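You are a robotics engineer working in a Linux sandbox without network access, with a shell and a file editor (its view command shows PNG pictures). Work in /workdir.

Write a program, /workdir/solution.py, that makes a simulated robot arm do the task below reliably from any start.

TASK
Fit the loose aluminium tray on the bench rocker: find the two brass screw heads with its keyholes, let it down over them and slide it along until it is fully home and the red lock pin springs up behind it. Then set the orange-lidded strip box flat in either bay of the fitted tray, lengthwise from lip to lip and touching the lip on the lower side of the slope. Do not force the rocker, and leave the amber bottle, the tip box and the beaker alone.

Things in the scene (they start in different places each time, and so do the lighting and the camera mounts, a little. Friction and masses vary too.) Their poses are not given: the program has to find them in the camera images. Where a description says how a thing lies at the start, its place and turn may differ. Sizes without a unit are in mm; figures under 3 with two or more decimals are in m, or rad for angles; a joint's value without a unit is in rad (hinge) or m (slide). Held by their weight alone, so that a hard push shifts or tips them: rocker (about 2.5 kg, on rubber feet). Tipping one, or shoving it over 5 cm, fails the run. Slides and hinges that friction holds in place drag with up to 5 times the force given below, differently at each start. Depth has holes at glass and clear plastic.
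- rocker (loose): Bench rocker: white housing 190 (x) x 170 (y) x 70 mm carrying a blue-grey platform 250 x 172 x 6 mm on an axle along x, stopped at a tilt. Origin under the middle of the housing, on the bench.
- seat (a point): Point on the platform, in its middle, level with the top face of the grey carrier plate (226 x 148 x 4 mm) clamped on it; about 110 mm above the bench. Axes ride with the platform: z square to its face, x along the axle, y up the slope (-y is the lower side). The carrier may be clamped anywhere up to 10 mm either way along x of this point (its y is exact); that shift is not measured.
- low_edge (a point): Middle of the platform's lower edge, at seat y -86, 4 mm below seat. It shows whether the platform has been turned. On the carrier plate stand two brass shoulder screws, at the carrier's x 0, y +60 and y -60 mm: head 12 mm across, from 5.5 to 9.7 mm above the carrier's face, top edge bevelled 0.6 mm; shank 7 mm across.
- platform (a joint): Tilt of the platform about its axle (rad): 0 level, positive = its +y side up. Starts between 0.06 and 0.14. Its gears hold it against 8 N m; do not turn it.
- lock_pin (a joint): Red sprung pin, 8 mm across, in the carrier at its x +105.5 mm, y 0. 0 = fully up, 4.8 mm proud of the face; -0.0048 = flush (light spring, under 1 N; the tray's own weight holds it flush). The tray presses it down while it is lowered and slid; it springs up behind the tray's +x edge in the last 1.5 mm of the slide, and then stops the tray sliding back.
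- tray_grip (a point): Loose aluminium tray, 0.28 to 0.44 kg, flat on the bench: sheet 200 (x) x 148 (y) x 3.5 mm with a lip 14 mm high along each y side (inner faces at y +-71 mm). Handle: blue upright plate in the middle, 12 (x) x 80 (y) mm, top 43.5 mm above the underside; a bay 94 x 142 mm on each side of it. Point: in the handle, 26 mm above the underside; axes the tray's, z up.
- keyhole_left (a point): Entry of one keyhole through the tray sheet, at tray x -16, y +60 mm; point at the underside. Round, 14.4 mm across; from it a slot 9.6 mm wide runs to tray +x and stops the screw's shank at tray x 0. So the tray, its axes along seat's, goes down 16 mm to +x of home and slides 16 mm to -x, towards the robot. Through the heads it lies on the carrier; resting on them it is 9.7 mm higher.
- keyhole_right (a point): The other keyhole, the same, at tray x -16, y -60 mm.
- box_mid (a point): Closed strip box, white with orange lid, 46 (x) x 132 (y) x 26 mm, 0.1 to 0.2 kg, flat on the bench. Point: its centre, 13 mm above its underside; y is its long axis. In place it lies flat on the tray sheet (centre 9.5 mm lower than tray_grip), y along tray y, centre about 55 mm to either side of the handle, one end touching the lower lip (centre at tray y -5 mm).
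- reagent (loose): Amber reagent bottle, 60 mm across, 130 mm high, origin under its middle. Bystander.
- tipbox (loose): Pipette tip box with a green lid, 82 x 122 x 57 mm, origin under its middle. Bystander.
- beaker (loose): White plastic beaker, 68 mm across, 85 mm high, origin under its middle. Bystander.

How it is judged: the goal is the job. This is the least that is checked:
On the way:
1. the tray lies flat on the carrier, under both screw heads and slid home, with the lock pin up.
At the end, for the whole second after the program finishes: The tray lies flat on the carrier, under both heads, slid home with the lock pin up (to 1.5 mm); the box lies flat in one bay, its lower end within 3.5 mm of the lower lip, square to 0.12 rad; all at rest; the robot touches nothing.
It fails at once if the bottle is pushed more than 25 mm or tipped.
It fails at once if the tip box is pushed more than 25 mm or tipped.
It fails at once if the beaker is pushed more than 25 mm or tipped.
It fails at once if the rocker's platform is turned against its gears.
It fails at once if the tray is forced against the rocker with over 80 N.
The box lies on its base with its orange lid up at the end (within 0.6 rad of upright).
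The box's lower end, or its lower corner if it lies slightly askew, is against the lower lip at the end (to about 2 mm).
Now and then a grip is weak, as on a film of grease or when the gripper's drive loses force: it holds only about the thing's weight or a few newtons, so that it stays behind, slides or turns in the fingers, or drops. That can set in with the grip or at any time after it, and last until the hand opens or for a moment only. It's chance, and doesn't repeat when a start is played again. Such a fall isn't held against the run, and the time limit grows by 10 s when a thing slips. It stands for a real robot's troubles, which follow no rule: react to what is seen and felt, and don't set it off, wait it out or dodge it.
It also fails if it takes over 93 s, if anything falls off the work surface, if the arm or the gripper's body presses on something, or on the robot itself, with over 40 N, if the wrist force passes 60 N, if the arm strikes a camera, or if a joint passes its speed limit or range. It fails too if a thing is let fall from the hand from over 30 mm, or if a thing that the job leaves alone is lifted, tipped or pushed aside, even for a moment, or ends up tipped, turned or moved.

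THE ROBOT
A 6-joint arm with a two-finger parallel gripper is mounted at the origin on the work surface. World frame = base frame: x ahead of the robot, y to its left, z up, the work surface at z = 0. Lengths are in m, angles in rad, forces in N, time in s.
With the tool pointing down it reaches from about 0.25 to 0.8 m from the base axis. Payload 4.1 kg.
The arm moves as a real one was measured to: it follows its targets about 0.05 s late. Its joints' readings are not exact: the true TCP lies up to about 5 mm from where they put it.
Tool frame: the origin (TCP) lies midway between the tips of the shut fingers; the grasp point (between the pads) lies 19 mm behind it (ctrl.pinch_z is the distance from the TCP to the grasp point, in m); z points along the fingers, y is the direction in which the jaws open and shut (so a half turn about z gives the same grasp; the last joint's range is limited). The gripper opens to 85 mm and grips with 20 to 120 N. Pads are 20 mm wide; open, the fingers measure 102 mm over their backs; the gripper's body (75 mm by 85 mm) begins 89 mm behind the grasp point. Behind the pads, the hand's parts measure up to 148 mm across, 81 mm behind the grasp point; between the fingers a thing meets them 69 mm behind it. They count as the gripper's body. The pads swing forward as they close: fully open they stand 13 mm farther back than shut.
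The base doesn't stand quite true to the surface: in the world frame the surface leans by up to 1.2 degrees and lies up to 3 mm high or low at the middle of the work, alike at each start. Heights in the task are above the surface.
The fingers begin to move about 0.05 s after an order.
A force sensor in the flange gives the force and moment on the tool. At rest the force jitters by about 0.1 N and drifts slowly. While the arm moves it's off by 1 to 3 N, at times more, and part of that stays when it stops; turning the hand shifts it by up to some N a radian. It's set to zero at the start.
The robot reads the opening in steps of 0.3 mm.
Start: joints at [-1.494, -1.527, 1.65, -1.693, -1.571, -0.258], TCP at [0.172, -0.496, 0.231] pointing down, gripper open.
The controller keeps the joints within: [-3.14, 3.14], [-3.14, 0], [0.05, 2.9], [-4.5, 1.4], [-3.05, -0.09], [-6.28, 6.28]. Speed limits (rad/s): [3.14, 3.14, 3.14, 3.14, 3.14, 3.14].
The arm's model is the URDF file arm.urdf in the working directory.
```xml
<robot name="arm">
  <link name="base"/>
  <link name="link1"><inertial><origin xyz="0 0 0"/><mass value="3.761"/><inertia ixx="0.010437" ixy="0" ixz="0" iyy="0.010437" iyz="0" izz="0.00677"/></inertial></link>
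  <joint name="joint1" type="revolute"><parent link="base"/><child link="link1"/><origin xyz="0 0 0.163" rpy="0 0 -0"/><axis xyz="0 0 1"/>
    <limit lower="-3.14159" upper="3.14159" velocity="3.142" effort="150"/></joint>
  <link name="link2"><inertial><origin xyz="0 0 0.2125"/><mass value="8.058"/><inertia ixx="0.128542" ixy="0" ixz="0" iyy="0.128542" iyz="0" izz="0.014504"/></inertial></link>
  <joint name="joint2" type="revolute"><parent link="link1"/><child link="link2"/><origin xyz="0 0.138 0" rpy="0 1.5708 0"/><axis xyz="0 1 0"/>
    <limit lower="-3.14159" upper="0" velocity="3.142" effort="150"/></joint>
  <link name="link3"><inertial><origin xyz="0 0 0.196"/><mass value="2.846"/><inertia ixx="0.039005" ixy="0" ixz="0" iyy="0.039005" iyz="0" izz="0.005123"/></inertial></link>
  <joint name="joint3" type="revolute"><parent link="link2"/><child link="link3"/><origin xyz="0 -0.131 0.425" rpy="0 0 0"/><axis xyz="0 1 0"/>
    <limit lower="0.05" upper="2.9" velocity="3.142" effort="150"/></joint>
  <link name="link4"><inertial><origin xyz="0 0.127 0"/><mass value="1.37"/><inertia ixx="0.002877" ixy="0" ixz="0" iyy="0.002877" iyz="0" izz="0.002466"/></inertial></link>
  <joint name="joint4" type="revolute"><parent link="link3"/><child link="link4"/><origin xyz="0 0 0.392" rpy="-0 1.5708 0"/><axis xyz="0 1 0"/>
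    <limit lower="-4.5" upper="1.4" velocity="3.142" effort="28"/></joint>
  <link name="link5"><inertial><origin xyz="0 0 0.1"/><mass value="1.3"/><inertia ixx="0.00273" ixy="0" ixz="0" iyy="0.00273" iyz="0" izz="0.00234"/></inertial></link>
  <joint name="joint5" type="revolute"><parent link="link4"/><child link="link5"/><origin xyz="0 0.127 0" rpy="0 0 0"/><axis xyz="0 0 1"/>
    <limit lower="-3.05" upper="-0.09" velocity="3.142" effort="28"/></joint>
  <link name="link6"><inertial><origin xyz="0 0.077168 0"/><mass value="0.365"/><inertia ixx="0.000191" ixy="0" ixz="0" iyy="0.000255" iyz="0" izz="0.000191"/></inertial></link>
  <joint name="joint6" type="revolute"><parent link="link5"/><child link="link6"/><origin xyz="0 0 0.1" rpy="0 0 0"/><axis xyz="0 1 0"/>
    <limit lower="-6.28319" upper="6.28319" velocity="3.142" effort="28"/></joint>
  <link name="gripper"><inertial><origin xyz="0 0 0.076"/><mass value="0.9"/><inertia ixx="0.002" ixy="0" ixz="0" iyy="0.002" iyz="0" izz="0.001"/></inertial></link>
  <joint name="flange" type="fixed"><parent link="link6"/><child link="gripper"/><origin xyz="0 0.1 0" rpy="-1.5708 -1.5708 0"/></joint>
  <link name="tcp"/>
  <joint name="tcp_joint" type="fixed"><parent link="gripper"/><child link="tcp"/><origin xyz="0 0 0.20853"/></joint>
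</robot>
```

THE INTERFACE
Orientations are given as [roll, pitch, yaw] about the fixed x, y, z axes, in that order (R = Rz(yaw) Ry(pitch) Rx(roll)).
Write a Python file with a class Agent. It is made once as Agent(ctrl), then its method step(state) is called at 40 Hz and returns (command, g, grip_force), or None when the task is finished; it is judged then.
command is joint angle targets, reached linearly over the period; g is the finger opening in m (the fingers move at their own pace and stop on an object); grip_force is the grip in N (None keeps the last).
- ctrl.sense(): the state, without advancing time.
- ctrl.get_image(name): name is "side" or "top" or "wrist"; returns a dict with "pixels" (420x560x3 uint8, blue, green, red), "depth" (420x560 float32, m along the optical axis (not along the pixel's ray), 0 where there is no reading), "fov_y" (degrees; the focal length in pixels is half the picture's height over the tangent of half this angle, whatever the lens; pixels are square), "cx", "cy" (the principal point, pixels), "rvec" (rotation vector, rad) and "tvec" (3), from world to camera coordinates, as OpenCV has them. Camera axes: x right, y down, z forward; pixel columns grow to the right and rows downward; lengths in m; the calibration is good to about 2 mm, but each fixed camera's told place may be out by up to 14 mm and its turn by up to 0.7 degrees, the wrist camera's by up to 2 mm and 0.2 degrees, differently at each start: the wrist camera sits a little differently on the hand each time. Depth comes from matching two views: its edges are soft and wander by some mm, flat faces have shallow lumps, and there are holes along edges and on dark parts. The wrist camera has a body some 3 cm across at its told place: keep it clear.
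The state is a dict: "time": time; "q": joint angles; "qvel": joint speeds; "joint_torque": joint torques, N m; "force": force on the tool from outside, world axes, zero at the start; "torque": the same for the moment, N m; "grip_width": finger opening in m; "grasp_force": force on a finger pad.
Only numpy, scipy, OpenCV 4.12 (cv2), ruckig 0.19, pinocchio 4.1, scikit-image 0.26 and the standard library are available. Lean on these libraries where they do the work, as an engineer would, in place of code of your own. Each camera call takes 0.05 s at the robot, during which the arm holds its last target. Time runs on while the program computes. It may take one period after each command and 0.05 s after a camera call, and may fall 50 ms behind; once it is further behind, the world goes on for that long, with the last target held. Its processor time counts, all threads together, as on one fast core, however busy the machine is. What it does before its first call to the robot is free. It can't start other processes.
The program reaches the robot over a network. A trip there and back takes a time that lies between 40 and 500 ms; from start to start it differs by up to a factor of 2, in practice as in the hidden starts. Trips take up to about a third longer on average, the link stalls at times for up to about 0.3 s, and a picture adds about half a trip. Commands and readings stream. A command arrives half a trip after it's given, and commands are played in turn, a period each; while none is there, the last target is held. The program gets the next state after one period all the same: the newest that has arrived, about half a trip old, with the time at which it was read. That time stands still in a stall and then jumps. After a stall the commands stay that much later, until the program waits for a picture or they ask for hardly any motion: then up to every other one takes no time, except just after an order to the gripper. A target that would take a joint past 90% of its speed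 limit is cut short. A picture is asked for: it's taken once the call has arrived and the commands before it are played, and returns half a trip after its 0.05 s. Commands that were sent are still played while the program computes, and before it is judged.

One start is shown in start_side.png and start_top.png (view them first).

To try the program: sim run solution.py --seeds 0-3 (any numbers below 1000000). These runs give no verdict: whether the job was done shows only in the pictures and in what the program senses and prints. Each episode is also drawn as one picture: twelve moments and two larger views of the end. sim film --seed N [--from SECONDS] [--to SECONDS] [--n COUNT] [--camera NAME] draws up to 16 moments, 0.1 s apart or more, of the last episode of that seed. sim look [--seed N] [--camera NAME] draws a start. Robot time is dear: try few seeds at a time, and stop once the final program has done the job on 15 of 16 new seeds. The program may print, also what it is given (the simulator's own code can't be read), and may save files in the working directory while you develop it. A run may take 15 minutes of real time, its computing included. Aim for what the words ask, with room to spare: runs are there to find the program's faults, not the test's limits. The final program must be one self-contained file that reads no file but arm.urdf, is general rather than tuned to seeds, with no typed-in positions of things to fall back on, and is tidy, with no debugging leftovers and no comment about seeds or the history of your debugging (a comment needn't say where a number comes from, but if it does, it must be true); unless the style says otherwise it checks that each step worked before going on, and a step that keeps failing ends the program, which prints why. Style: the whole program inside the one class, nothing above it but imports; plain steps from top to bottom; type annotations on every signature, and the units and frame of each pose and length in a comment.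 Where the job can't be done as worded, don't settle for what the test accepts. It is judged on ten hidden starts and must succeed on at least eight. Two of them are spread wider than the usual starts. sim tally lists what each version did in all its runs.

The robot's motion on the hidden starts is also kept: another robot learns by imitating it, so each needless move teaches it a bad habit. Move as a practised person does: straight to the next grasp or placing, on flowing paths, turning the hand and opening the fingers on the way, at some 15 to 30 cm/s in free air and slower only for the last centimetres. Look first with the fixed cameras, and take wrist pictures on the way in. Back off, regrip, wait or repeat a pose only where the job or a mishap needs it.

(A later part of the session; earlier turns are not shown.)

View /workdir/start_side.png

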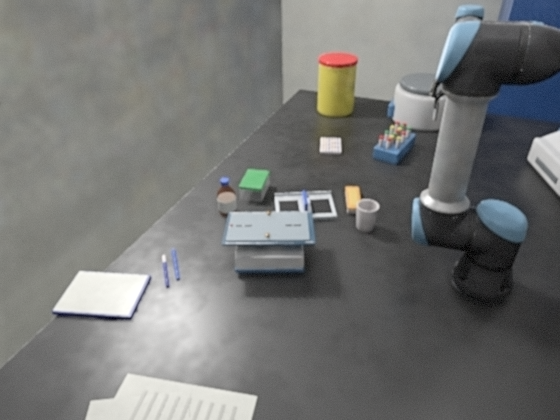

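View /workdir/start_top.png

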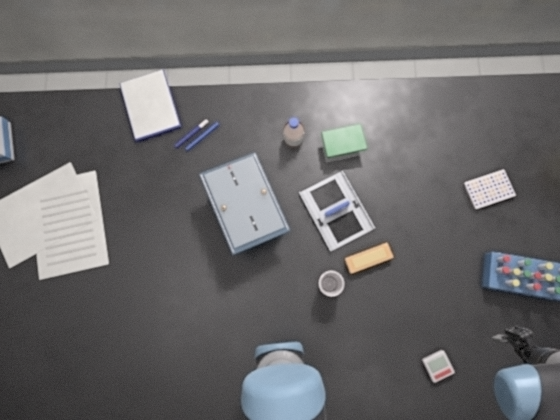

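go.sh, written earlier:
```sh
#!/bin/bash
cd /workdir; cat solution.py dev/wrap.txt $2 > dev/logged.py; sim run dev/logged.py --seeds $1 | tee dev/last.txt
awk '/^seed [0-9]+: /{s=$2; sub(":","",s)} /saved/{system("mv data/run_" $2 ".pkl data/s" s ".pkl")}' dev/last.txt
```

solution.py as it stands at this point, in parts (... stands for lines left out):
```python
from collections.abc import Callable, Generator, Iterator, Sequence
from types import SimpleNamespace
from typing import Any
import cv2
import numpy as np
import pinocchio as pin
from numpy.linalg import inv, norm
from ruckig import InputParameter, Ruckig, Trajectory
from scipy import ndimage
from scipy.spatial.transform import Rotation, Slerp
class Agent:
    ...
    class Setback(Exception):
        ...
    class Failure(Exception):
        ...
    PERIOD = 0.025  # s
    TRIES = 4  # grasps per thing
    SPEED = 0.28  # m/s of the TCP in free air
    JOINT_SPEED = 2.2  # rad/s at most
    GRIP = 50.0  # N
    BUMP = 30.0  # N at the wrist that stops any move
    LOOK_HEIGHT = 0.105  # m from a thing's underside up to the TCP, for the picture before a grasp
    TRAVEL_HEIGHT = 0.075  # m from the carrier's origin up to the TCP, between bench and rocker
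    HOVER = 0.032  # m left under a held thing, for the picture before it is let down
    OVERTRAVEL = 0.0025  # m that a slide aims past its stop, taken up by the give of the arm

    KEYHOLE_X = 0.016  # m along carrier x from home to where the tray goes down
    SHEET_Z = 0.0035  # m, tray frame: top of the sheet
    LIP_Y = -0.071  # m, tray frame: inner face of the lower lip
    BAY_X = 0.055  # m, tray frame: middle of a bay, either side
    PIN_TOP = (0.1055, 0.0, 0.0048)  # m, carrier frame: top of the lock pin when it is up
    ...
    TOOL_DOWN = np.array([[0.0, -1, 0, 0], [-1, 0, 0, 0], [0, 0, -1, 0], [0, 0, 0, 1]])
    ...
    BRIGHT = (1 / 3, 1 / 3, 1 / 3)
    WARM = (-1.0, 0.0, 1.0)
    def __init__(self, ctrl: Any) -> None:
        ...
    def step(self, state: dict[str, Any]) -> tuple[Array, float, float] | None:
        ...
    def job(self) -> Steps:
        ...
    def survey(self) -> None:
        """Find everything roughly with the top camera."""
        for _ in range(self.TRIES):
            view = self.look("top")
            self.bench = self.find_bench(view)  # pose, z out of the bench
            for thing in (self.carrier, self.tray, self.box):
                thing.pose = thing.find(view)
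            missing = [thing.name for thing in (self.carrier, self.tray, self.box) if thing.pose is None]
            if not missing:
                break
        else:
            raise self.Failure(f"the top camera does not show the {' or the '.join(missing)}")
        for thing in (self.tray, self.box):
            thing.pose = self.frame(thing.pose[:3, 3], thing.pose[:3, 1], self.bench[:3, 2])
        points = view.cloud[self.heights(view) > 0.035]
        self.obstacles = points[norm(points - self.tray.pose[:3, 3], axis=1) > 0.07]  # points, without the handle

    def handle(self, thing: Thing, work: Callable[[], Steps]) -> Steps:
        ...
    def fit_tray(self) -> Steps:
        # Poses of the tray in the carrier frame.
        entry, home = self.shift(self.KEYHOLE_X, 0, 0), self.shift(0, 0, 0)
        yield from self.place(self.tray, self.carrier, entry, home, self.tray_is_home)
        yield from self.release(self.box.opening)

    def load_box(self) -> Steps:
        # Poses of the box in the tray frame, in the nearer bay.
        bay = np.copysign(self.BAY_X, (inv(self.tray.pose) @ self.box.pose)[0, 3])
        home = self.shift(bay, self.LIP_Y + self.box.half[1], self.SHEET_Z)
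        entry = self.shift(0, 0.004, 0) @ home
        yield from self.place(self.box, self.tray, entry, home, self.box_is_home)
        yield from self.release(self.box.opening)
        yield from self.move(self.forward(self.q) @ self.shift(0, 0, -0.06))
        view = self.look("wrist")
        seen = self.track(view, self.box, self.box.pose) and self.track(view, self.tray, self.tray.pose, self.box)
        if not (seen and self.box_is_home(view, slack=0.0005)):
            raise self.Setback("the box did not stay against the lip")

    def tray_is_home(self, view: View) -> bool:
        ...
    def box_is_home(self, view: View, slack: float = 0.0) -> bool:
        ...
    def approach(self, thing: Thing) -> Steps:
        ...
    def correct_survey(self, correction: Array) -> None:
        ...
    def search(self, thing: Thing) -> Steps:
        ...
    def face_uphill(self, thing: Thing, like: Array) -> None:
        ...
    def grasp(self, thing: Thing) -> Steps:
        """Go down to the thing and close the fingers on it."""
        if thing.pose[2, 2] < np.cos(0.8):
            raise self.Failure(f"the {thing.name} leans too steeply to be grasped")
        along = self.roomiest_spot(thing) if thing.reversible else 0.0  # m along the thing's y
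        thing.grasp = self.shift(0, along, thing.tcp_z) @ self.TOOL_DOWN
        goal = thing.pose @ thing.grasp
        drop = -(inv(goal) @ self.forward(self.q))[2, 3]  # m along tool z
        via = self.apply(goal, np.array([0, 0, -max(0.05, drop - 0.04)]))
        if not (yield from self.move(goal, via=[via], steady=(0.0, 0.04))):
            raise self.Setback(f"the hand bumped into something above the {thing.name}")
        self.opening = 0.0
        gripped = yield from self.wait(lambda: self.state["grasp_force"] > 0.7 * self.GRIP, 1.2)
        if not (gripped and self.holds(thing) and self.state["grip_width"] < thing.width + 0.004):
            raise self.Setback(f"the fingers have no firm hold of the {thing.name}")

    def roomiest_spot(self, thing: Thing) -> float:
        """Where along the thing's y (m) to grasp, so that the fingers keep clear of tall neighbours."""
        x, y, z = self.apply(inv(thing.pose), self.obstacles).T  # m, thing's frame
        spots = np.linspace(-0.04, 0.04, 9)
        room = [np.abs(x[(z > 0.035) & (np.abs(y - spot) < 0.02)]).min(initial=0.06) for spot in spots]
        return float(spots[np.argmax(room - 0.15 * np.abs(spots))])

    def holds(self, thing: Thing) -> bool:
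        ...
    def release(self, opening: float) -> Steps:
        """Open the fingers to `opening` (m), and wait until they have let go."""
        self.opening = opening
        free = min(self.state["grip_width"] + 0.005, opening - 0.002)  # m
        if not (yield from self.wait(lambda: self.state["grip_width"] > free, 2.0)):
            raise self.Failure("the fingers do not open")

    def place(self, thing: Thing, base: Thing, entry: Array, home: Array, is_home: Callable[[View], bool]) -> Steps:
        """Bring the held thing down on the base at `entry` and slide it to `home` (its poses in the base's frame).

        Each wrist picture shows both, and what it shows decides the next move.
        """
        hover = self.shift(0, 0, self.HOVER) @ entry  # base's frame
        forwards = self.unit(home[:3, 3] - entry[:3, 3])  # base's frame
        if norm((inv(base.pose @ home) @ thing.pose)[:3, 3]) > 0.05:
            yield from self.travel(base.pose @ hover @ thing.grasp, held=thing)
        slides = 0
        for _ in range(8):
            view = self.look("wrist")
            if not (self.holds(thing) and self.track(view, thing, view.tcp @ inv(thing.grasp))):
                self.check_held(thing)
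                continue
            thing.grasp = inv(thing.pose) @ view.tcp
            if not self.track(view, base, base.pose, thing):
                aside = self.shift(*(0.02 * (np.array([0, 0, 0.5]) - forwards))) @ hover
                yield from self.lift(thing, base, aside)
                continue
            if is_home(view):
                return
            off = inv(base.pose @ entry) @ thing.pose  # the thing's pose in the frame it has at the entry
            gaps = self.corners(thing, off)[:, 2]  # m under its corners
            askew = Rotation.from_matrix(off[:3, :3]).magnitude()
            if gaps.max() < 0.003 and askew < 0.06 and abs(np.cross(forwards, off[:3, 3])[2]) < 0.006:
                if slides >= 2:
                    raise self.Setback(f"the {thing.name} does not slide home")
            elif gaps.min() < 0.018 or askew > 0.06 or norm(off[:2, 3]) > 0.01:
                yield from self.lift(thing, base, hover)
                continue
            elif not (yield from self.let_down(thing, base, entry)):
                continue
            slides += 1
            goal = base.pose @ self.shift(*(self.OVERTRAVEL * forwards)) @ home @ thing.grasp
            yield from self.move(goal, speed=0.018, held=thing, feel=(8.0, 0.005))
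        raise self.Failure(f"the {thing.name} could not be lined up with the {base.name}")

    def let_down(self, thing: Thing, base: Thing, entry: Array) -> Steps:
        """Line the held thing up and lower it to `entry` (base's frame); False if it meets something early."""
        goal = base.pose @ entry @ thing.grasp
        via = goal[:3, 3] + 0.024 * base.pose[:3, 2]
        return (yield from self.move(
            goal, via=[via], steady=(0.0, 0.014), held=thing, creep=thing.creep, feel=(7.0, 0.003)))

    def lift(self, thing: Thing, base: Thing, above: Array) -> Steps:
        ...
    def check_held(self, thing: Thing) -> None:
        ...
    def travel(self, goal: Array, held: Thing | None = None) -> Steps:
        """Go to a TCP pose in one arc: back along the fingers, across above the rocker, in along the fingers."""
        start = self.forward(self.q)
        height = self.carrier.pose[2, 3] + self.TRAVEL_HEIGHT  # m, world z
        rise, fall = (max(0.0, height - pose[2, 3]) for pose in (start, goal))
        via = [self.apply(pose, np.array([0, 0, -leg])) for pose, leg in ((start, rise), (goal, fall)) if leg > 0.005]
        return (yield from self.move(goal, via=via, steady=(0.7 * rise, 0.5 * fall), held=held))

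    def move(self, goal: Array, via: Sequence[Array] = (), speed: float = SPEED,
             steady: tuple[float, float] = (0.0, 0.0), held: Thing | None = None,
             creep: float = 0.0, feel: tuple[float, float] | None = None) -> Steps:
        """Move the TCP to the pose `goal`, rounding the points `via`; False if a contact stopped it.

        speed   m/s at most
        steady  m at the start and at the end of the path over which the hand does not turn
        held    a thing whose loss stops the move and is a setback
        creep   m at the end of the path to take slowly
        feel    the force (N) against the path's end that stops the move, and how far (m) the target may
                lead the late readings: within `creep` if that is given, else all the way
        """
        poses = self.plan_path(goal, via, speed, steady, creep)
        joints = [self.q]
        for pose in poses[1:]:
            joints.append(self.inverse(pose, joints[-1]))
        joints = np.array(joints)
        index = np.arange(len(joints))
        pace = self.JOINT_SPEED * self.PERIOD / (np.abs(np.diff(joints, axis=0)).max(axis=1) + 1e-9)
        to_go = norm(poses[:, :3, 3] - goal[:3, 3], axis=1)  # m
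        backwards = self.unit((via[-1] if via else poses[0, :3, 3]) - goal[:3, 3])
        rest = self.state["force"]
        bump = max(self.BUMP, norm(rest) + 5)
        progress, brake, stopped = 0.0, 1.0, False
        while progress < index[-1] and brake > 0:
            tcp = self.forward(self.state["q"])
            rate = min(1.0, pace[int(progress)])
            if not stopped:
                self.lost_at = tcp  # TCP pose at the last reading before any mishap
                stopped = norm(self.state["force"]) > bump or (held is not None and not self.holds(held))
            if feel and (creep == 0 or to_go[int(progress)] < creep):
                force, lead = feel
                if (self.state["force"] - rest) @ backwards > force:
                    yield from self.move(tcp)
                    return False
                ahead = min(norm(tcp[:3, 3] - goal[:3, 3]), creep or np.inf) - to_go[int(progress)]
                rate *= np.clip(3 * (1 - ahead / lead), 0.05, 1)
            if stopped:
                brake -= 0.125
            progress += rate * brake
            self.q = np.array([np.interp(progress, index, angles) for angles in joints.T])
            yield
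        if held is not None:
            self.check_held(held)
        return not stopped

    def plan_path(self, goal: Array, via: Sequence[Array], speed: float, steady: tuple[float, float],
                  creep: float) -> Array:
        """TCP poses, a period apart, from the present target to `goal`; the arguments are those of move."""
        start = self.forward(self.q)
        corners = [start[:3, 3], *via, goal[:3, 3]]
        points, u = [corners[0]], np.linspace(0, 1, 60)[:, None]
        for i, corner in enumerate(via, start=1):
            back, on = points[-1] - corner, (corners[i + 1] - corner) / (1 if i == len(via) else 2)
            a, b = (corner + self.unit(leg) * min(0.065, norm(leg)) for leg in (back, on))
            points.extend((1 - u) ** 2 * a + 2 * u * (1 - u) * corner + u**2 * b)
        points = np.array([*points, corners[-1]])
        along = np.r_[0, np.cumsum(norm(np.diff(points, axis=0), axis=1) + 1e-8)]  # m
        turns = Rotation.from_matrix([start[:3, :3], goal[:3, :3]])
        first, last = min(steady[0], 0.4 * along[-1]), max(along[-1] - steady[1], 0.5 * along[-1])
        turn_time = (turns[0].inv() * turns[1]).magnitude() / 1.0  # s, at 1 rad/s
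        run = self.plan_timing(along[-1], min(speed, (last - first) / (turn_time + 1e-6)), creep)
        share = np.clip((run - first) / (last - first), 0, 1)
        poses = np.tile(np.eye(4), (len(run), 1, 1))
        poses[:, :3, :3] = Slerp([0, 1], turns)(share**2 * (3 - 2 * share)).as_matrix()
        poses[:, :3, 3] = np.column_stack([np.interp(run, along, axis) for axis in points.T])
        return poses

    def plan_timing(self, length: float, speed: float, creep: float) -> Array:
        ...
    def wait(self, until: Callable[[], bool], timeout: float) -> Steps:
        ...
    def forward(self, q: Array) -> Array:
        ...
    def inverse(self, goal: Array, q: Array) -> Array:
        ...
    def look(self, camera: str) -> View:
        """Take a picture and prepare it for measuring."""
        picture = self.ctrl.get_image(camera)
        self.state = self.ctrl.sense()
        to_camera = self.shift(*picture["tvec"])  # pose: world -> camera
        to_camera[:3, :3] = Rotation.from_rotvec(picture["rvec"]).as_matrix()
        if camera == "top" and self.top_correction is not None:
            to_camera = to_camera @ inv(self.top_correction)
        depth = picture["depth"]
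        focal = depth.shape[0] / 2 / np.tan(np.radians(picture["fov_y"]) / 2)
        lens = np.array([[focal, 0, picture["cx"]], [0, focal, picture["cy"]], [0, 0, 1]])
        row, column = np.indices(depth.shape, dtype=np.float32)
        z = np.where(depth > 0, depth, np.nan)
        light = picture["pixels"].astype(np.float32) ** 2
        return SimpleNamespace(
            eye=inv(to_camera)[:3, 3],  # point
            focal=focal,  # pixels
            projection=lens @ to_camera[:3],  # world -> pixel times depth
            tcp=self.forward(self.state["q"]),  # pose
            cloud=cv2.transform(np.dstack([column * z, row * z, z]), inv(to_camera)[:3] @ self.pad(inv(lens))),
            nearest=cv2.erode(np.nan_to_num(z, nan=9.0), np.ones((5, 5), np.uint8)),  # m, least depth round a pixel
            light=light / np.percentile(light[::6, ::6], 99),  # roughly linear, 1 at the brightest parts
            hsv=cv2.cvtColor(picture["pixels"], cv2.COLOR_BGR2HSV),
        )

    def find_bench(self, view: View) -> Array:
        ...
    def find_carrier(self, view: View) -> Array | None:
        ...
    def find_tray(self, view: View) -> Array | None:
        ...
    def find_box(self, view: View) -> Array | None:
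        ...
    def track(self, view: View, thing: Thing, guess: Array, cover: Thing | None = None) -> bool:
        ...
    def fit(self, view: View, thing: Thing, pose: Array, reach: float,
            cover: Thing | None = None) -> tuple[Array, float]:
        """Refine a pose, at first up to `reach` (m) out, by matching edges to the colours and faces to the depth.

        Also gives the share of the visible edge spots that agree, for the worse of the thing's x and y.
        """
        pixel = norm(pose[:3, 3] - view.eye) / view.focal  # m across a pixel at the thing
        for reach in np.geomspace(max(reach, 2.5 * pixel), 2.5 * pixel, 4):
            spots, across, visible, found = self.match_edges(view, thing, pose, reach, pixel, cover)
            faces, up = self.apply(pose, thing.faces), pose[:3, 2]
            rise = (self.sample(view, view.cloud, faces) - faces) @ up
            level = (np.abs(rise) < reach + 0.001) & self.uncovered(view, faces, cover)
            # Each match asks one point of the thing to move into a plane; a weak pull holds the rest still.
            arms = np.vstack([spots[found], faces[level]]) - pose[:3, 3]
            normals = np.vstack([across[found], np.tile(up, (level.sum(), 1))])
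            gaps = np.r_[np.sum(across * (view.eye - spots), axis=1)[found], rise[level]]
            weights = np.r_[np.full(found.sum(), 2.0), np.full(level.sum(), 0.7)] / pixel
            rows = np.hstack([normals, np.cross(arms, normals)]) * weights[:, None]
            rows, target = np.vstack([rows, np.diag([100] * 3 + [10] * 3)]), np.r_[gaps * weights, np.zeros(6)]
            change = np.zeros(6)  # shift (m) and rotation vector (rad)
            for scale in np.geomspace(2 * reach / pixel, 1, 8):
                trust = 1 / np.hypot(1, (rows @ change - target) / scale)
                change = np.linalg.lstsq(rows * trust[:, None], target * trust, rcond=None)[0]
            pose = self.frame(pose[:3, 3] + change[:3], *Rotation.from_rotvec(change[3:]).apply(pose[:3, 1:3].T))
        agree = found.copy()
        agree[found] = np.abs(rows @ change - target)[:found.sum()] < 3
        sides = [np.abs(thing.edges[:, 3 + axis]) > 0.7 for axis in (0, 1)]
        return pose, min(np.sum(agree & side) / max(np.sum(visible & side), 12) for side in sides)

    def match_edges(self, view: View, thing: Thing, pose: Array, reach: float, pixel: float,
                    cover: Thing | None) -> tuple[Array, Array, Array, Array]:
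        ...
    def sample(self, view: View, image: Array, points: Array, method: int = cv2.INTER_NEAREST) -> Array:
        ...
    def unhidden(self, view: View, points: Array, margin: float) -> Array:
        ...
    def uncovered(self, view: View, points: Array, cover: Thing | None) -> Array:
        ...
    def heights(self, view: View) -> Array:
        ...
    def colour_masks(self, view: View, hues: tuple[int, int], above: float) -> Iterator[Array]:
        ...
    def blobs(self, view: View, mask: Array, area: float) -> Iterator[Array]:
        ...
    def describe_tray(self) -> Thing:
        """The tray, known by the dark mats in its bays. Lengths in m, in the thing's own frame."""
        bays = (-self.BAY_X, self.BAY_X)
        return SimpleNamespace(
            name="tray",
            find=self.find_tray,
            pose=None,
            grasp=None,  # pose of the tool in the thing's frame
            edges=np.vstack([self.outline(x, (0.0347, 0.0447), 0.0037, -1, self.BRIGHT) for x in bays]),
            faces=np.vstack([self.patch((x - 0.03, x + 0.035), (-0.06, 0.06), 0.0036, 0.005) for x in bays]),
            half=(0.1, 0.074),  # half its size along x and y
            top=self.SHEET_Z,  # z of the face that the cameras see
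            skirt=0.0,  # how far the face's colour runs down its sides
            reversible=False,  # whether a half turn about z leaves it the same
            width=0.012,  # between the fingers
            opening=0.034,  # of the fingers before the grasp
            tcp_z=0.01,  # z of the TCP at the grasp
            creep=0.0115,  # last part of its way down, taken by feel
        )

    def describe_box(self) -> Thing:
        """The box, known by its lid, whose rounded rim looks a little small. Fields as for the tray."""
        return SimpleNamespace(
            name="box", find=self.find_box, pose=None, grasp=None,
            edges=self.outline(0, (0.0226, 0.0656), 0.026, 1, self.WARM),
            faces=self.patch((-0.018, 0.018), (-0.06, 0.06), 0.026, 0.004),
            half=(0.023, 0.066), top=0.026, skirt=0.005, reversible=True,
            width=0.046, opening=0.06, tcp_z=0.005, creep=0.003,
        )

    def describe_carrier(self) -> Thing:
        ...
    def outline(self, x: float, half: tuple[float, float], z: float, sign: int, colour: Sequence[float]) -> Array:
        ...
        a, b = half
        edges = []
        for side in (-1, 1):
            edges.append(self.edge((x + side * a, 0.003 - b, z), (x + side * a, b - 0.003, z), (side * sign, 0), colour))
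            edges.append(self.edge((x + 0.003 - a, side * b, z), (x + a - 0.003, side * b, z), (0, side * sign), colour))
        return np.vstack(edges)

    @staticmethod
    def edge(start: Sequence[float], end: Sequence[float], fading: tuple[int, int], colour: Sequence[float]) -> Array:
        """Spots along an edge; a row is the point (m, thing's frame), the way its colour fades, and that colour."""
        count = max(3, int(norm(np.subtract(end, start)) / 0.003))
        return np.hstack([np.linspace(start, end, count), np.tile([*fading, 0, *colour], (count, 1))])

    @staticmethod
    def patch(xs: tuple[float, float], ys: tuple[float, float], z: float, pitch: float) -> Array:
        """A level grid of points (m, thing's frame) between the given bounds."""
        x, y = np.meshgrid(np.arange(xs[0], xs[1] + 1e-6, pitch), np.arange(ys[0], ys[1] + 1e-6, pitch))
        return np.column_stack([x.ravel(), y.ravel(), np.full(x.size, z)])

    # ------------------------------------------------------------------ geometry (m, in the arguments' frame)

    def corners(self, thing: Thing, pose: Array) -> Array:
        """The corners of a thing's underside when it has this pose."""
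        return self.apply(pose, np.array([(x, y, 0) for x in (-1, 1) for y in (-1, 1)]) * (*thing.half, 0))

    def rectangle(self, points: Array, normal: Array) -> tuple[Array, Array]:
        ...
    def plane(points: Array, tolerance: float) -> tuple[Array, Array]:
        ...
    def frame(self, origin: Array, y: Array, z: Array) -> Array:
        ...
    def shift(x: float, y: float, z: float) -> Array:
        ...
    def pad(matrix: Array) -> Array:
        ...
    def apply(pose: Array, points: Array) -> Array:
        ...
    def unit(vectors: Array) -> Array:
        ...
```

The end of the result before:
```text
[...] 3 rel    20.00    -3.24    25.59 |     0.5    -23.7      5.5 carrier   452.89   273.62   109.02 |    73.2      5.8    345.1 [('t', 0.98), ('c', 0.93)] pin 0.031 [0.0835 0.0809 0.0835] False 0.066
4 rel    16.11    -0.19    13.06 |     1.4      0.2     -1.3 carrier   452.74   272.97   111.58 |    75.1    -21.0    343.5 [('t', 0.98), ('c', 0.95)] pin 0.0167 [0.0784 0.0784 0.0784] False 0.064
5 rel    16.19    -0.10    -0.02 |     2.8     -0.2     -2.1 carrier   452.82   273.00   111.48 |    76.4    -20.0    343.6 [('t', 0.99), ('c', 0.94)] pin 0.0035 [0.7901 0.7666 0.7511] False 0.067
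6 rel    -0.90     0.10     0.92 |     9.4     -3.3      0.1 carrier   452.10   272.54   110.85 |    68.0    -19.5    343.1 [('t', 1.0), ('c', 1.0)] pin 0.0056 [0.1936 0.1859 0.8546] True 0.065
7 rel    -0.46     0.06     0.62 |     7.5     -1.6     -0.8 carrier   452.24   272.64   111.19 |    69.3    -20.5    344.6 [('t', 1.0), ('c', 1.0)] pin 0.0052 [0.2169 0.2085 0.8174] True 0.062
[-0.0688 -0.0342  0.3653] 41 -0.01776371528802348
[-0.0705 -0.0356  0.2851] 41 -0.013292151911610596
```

```bash
cd /workdir; cat > dev/ed.py <<'E'
def edit(pairs,path='/workdir/solution.py'):
    s=open(path).read()
    for a,b in pairs:
        assert s.count(a)==1,(s.count(a),a)
        s=s.replace(a,b)
    open(path,'w').write(s)
E
cd dev; python - <<'E'
from ed import edit
edit([
("    HOVER = 0.032  #","    HOVER = 0.035  #"),
('''        points = view.cloud[self.heights(view) > 0.035]
        self.obstacles = points[norm(points - self.tray.pose[:3, 3], axis=1) > 0.07]  # points, without the handle
''','''        self.obstacles = view.cloud[self.heights(view) > 0.045]  # points on the tall things
'''),
('''        # Poses of the tray in the carrier frame.
        entry, home = self.shift(self.KEYHOLE_X, 0, 0), self.shift(0, 0, 0)
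        yield from self.place(self.tray, self.carrier, entry, home, self.tray_is_home)
''','''        # Poses of the tray in the carrier frame. It hovers a little uphill, so that the lower screw shows past it.
        home = self.shift(0, 0, 0)
        entry = self.shift(self.KEYHOLE_X, 0, 0)
        hover = self.shift(self.KEYHOLE_X, 0.022, self.HOVER)
        yield from self.place(self.tray, self.carrier, hover, entry, home, self.tray_is_home)
'''),
('''        yield from self.place(self.box, self.tray, entry, home, self.box_is_home)
''','''        hover = self.shift(0, 0, self.HOVER) @ entry
        yield from self.place(self.box, self.tray, hover, entry, home, self.box_is_home)
'''),
('''        along = self.roomiest_spot(thing) if thing.reversible else 0.0  # m along the thing's y
        thing.grasp = self.shift(0, along, thing.tcp_z) @ self.TOOL_DOWN
''','''        thing.grasp = self.shift(0, self.roomiest_spot(thing), thing.tcp_z) @ self.TOOL_DOWN
'''),
("-max(0.05, drop - 0.04)","-max(0.065, drop - 0.04)"),
('''        spots = np.linspace(-0.04, 0.04, 9)
        room = [np.abs(x[(z > 0.035) & (np.abs(y - spot) < 0.02)]).min(initial=0.06) for spot in spots]
        return float(spots[np.argmax(room - 0.15 * np.abs(spots))])
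''','''        room = [np.abs(x[(z > 0.045) & (np.abs(y - spot) < 0.02)]).min(initial=0.06) for spot in thing.tcp_ys]
        return float(thing.tcp_ys[np.argmax(room - 0.15 * np.abs(thing.tcp_ys))])
'''),
('''    def place(self, thing: Thing, base: Thing, entry: Array, home: Array, is_home: Callable[[View], bool]) -> Steps:
        """Bring the held thing down on the base at `entry` and slide it to `home` (its poses in the base's frame).

        Each wrist picture shows both, and what it shows decides the next move.
        """
        hover = self.shift(0, 0, self.HOVER) @ entry  # base's frame
''','''    def place(self, thing: Thing, base: Thing, hover: Array, entry: Array, home: Array,
              is_home: Callable[[View], bool]) -> Steps:
        """Carry the held thing to `hover`, let it down at `entry` and slide it to `home`.

        These are its poses in the base's frame. Each wrist picture shows both the thing and the base,
        and what it shows decides the next move.
        """
'''),
("norm(off[:2, 3]) > 0.01:","norm((entry @ off - hover)[:2, 3]) > 0.012:"),
("gaps.min() < 0.018 or","gaps.min() < 0.02 or"),
("via = goal[:3, 3] + 0.024 * base.pose[:3, 2]","via = goal[:3, 3] + 0.03 * base.pose[:3, 2]"),
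("steady=(0.7 * rise, 0.5 * fall), held=held","steady=(max(0.0, rise - 0.06), max(0.0, fall - 0.06)), held=held"),
("path over which the hand does not turn","path that are taken straight, without turning the hand"),
('''            back, on = points[-1] - corner, (corners[i + 1] - corner) / (1 if i == len(via) else 2)
            a, b = (corner + self.unit(leg) * min(0.065, norm(leg)) for leg in (back, on))
''','''            back, on = points[-1] - corner, corners[i + 1] - corner
            a = corner + self.unit(back) * np.clip(norm(back) - (steady[0] if i == 1 else 0), 0, 0.08)
            b = corner + self.unit(on) * np.clip(norm(on) - (steady[1] if i == len(via) else norm(on) / 2), 0, 0.08)
'''),
('''        depth = picture["depth"]
''','''        turn, eye = inv(to_camera)[:3, :3], inv(to_camera)[:3, 3]  # the camera's pose
        depth = picture["depth"]
'''),
("eye=inv(to_camera)[:3, 3],  # point","eye=eye,  # point"),
("inv(to_camera)[:3] @ self.pad(inv(lens))),","np.c_[turn @ inv(lens), eye]),  # points"),
('''    @staticmethod
    def pad(matrix: Array) -> Array:
        pose = np.eye(4)
        pose[:3, :3] = matrix
        return pose

''',''),
('''            rise = (self.sample(view, view.cloud, faces) - faces) @ up
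            level = (np.abs(rise) < reach + 0.001) & self.uncovered(view, faces, cover)
''','''            seen = self.sample(view, view.cloud, faces)
            rise = (seen - faces) @ up
            level = np.abs(rise) < reach + 0.001
            level &= self.unhidden(view, seen, 7 * pixel) & self.uncovered(view, faces, cover)
'''),
("            tcp_z=0.01,  # z of the TCP at the grasp\n","            tcp_ys=np.zeros(1),  # each y that the TCP may have at the grasp\n            tcp_z=0.01,  # z of the TCP at the grasp\n"),
("opening=0.06, tcp_z=0.005","opening=0.06, tcp_ys=np.linspace(-0.04, 0.04, 9), tcp_z=0.005"),
])
E
cat > wrap2.txt <<'E'
_B2 = Agent
def _pp(T): return '%7.2f %7.2f %7.2f |%6.1f %6.1f %6.1f'%(*(T[:3,3]*1e3),*(Rotation.from_matrix(T[:3,:3]).as_euler('xyz')*1e3))
class Agent(_B2):
    def fit(s,*a,**k):
        r=super().fit(*a,**k); s._sc=getattr(s,'_sc',[])+[a[1].name[0]+'%.2f'%r[1]]; return r
    def _say(s,t): print('%5.1f'%s.state['time'],t,' '.join(s._sc)); s._sc=[]
    def tray_is_home(s,v):
        r=super().tray_is_home(v); s._say('tray '+_pp(inv(s.carrier.pose)@s.tray.pose)+' hand '+_pp(s.tray.grasp@s.TOOL_DOWN)[:32]+' '+str(r)); return r
    def box_is_home(s,v,slack=0.):
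        r=super().box_is_home(v,slack); s._say('box  '+_pp(inv(s.tray.pose)@s.box.pose)+' hand '+_pp(s.box.grasp@s.TOOL_DOWN)[:32]+' '+str(r)); return r
E
OMP_NUM_THREADS=1 python t4.py | cut -c1-190; cd ..; dev/go.sh 0-2 dev/wrap2.txt
```

```text
0   593.02   155.45   112.66 |   123.0    -12.4   -398.9 [('c', 0.85), ('t', 0.95), ('b', 1.0)] 0.275 0.91 0.0
1   437.55   289.66   104.32 |    87.3    -16.4    358.0 [('c', 0.74), ('t', 0.99), ('b', 1.0)] 0.139 0.89 0.0
117   479.84   319.13   107.37 |   108.0     -7.4   -121.9 [('c', 0.62), ('t', 0.96), ('b', 1.0)] 0.124 1.0 -0.02
120   476.22   229.84    98.77 |    99.4    -15.5    125.4 [('c', 0.74), ('t', 0.97), ('b', 1.0)] 0.128 0.99 0.0
136   463.33   162.00   112.80 |   129.7    -23.5   -100.9 [('c', 0.92), ('t', 1.0), ('b', 1.0)] 0.132 0.95 0.0
137   456.59   308.36   103.75 |    96.3    -19.4     98.3 [('c', 0.68), ('t', 0.96), ('b', 1.0)] 0.125 1.0 0.0
145   553.38   263.75    95.89 |   134.0    -12.1   -235.5 [('c', 0.79), ('t', 0.07), ('t', 0.25), ('t', 0.99), ('b', 1.0)] 0.157 0.92 0.0
152   434.23   254.64    95.13 |    93.3     -1.1     27.7 [('c', 0.72), ('t', 0.29), ('t', 0.34), ('t', 0.33), ('t', 0.97), ('b', 1.0)] 0.169 0.99 0.0
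2   559.13   229.53   120.40 |   107.4    -18.7   -331.9 [('c', 0.83), ('t', 1.0), ('b', 1.0)] 0.121 0.99 0.0
3   456.74   278.69   110.50 |    53.9    -11.9     61.2 [('c', 0.76), ('t', 0.36), ('t', 0.98), ('b', 1.0)] 0.138 0.93 0.0
4   530.80   330.92    99.92 |   114.6    -11.1   -345.3 [('c', 0.71), ('t', 0.34), ('t', 0.99), ('b', 1.0)] 0.133 1.0 0.0
5   547.63   147.11   104.10 |    61.5    -10.4   -181.7 [('c', 0.86), ('t', 0.19), ('t', 0.91), ('b', 1.0)] 0.133 0.88 0.0
6   546.63   215.35   114.20 |   127.0    -14.1    -93.6 [('c', 0.74), ('t', 0.31), ('t', 0.17), ('t', 0.9), ('b', 1.0)] 0.146 0.93 0.0
7   543.52   138.12   102.30 |    91.8    -20.4   -214.4 [('c', 0.94), ('t', 0.96), ('b', 1.0)] 0.13 1.0 0.0
3 rel    18.67     1.02    22.70 |    -1.8      0.0     -2.5 carrier   585.90   154.18   114.03 |   132.2    -24.2   -401.9 [('t', 0.98), ('c', 0.98)] pin 0.0261 [0.094  0.094  0.0968] False
4 rel    16.11    -0.33    13.08 |     3.4      0.4     -1.2 carrier   585.80   154.12   113.96 |   132.1    -24.9   -401.8 [('t', 0.98), ('c', 0.99)] pin 0.0167 [0.094  0.094  0.0968] False
5 rel    16.24    -0.34     0.38 |     5.8     -0.5     -0.7 carrier   585.81   154.28   113.56 |   130.3    -22.8   -401.5 [('t', 0.98), ('c', 0.94)] pin 0.0039 [0.3338 0.3236 0.3186] False
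6 rel    -0.60    -0.02     0.53 |     6.0     -1.5     -0.2 carrier   585.21   154.24   113.70 |   130.8    -24.0   -401.6 [('t', 0.98), ('c', 1.0)] pin 0.0046 [0.2015 0.1975 0.806 ] True 0
7 rel    -0.34     0.01     0.19 |     1.9      0.3     -0.2 carrier   585.60   154.03   113.88 |   132.5    -24.4   -401.2 [('t', 1.0), ('c', 1.0)] pin 0.0043 [0.2143 0.2143 0.7901] True 0.
3 rel    19.96    -3.22    25.77 |    -0.1    -25.0      5.5 carrier   452.89   273.63   108.87 |    73.5      7.2    345.1 [('t', 0.98), ('c', 0.93)] pin 0.031 [0.0835 0.0809 0.0835] False 
4 rel    16.11    -0.19    13.07 |     1.5      0.1     -1.4 carrier   452.75   272.97   111.58 |    75.0    -21.0    343.6 [('t', 0.98), ('c', 0.95)] pin 0.0167 [0.0784 0.0784 0.0784] False
5 rel    16.19    -0.10    -0.01 |     2.6     -0.3     -2.1 carrier   452.82   273.00   111.47 |    76.2    -20.0    343.6 [('t', 0.99), ('c', 0.94)] pin 0.0035 [0.7358 0.7131 0.6982] False
6 rel    -0.91     0.10     0.93 |     9.2     -3.3      0.1 carrier   452.11   272.54   110.85 |    68.0    -19.4    343.1 [('t', 1.0), ('c', 0.99)] pin 0.0057 [0.1936 0.1859 0.8546] True 0
7 rel    -0.46     0.06     0.63 |     7.5     -1.6     -0.8 carrier   452.24   272.64   111.18 |    69.2    -20.5    344.6 [('t', 1.0), ('c', 1.0)] pin 0.0052 [0.2169 0.2085 0.8174] True 0.
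[-0.0688 -0.0342  0.3653] 41 -0.01776371528802348
[-0.0705 -0.0356  0.2851] 41 -0.013292151911610596
seed 0: ran (21.21 s, 0.41 s of it while the program computed)
  peaks (forces smoothed over 0.04 s; joint_speed as a share of its limit): {'wrist_N': 12.54, 'joint_speed': 0.45}
  printed:
      6.9 tray   19.22   23.15   32.59 |  -6.0   -1.6   -3.2 hand   -0.46    0.09   10.27 |  -4.6  False c0.85 t0.95 b1.00 t1.00 t1.00 c0.98
     10.1 tray   -0.72    0.30    0.64 |   6.1   -2.5   -0.7 hand   -0.74    0.02   10.07 |  -7.0  True t1.00 c1.00
     16.9 box    53.60   -0.94   38.70 |   6.5    3.6    4.5 hand    0.37   -0.78    5.79 |  -4.6  False b1.00 b0.92 t1.00
     18.6 box    55.33   -5.70    3.91 |  -0.4   -4.2    4.7 hand   -0.01   -0.33    5.66 |  -3.4  True b0.91 t0.93
     19.8 box    55.05   -5.59    3.60 |  -4.5    6.8    3.9 hand   -0.01   -0.33    5.66 |  -3.4  True b1.00 t0.99
    Done: the tray is home and the box lies against its lower lip.
    saved 91393
seed 1: ran (31.65 s, 0.34 s of it while the program computed)
  peaks (forces smoothed over 0.04 s; joint_speed as a share of its limit): {'wrist_N': 11.91, 'joint_speed': 0.37}
  printed:
    Setback at 5.4 s: the tray slipped out of the fingers.
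    Setback at 9.4 s: the tray slipped out of the fingers.
     15.5 tray   21.28   18.83   31.51 |  -4.3    1.5    3.2 hand   -2.38    0.10   10.92 |  -1.5  False c0.74 t0.99 b1.00 t1.00 t1.00 t1.00 t1.00 c0.89
     18.7 tray   -0.98    0.45    1.06 |  11.4   -4.4    1.0 hand   -2.65    0.09   10.82 |  -3.0  False t1.00 c1.00
     19.1 tray   -0.92    0.39    0.86 |  10.2   -0.7    0.2 hand   -2.66   -0.20   10.81 | -13.0  True t1.00 c0.99
     27.2 box   -54.03    1.01   37.08 |   5.0    4.5    5.9 hand   -1.66   -1.20    5.83 |  -5.6  False b1.00 b0.93 t0.85
     29.0 box   -55.02   -4.89    3.45 |  -4.1    2.0    1.0 hand   -1.69   -1.35    5.87 |  -5.8  True b0.91 t0.97
     30.2 box   -55.02   -5.37    3.35 |   0.3    5.6   -2.1 hand   -1.69   -1.35    5.87 |  -5.8  True b0.58 t0.96
    Done: the tray is home and the box lies against its lower lip.
    saved 91518
seed 2: ran (22.78 s, 0.27 s of it while the program computed)
  peaks (forces smoothed over 0.04 s; joint_speed as a share of its limit): {'wrist_N': 14.84, 'joint_speed': 0.35}
  printed:
      7.1 tray   20.96   21.47   33.12 | -11.1    3.1   -5.3 hand   -0.77    0.34    9.99 |  -1.5  False c0.83 t1.00 b1.00 t0.99 t0.99 c1.00
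     10.3 tray   -0.56    0.39    0.24 |   4.2   -1.8   -0.5 hand   -1.03    0.26    9.82 |  -5.3  True t1.00 c1.00
     18.2 box    54.00   -1.29   39.34 |   6.4    4.2   -3.0 hand   -0.01   -0.84    5.38 |  -3.7  False b1.00 b0.90 t1.00
     20.1 box    55.62   -5.30    3.96 |  -1.9    1.4    2.2 hand   -0.33   -1.00    5.17 |  -1.7  True b0.82 t0.92
     21.4 box    55.66   -5.59    3.51 |  -5.2   -3.2    6.2 hand   -0.33   -1.00    5.17 |  -1.7  True b1.00 t1.00
    Done: the tray is home and the box lies against its lower lip.
    saved 89543
seed 0 drawn, picture: /workdir/pics/film_21_0.png
seed 1 drawn, picture: /workdir/pics/film_21_1.png
seed 2 drawn, picture: /workdir/pics/film_21_2.png
3 run
```

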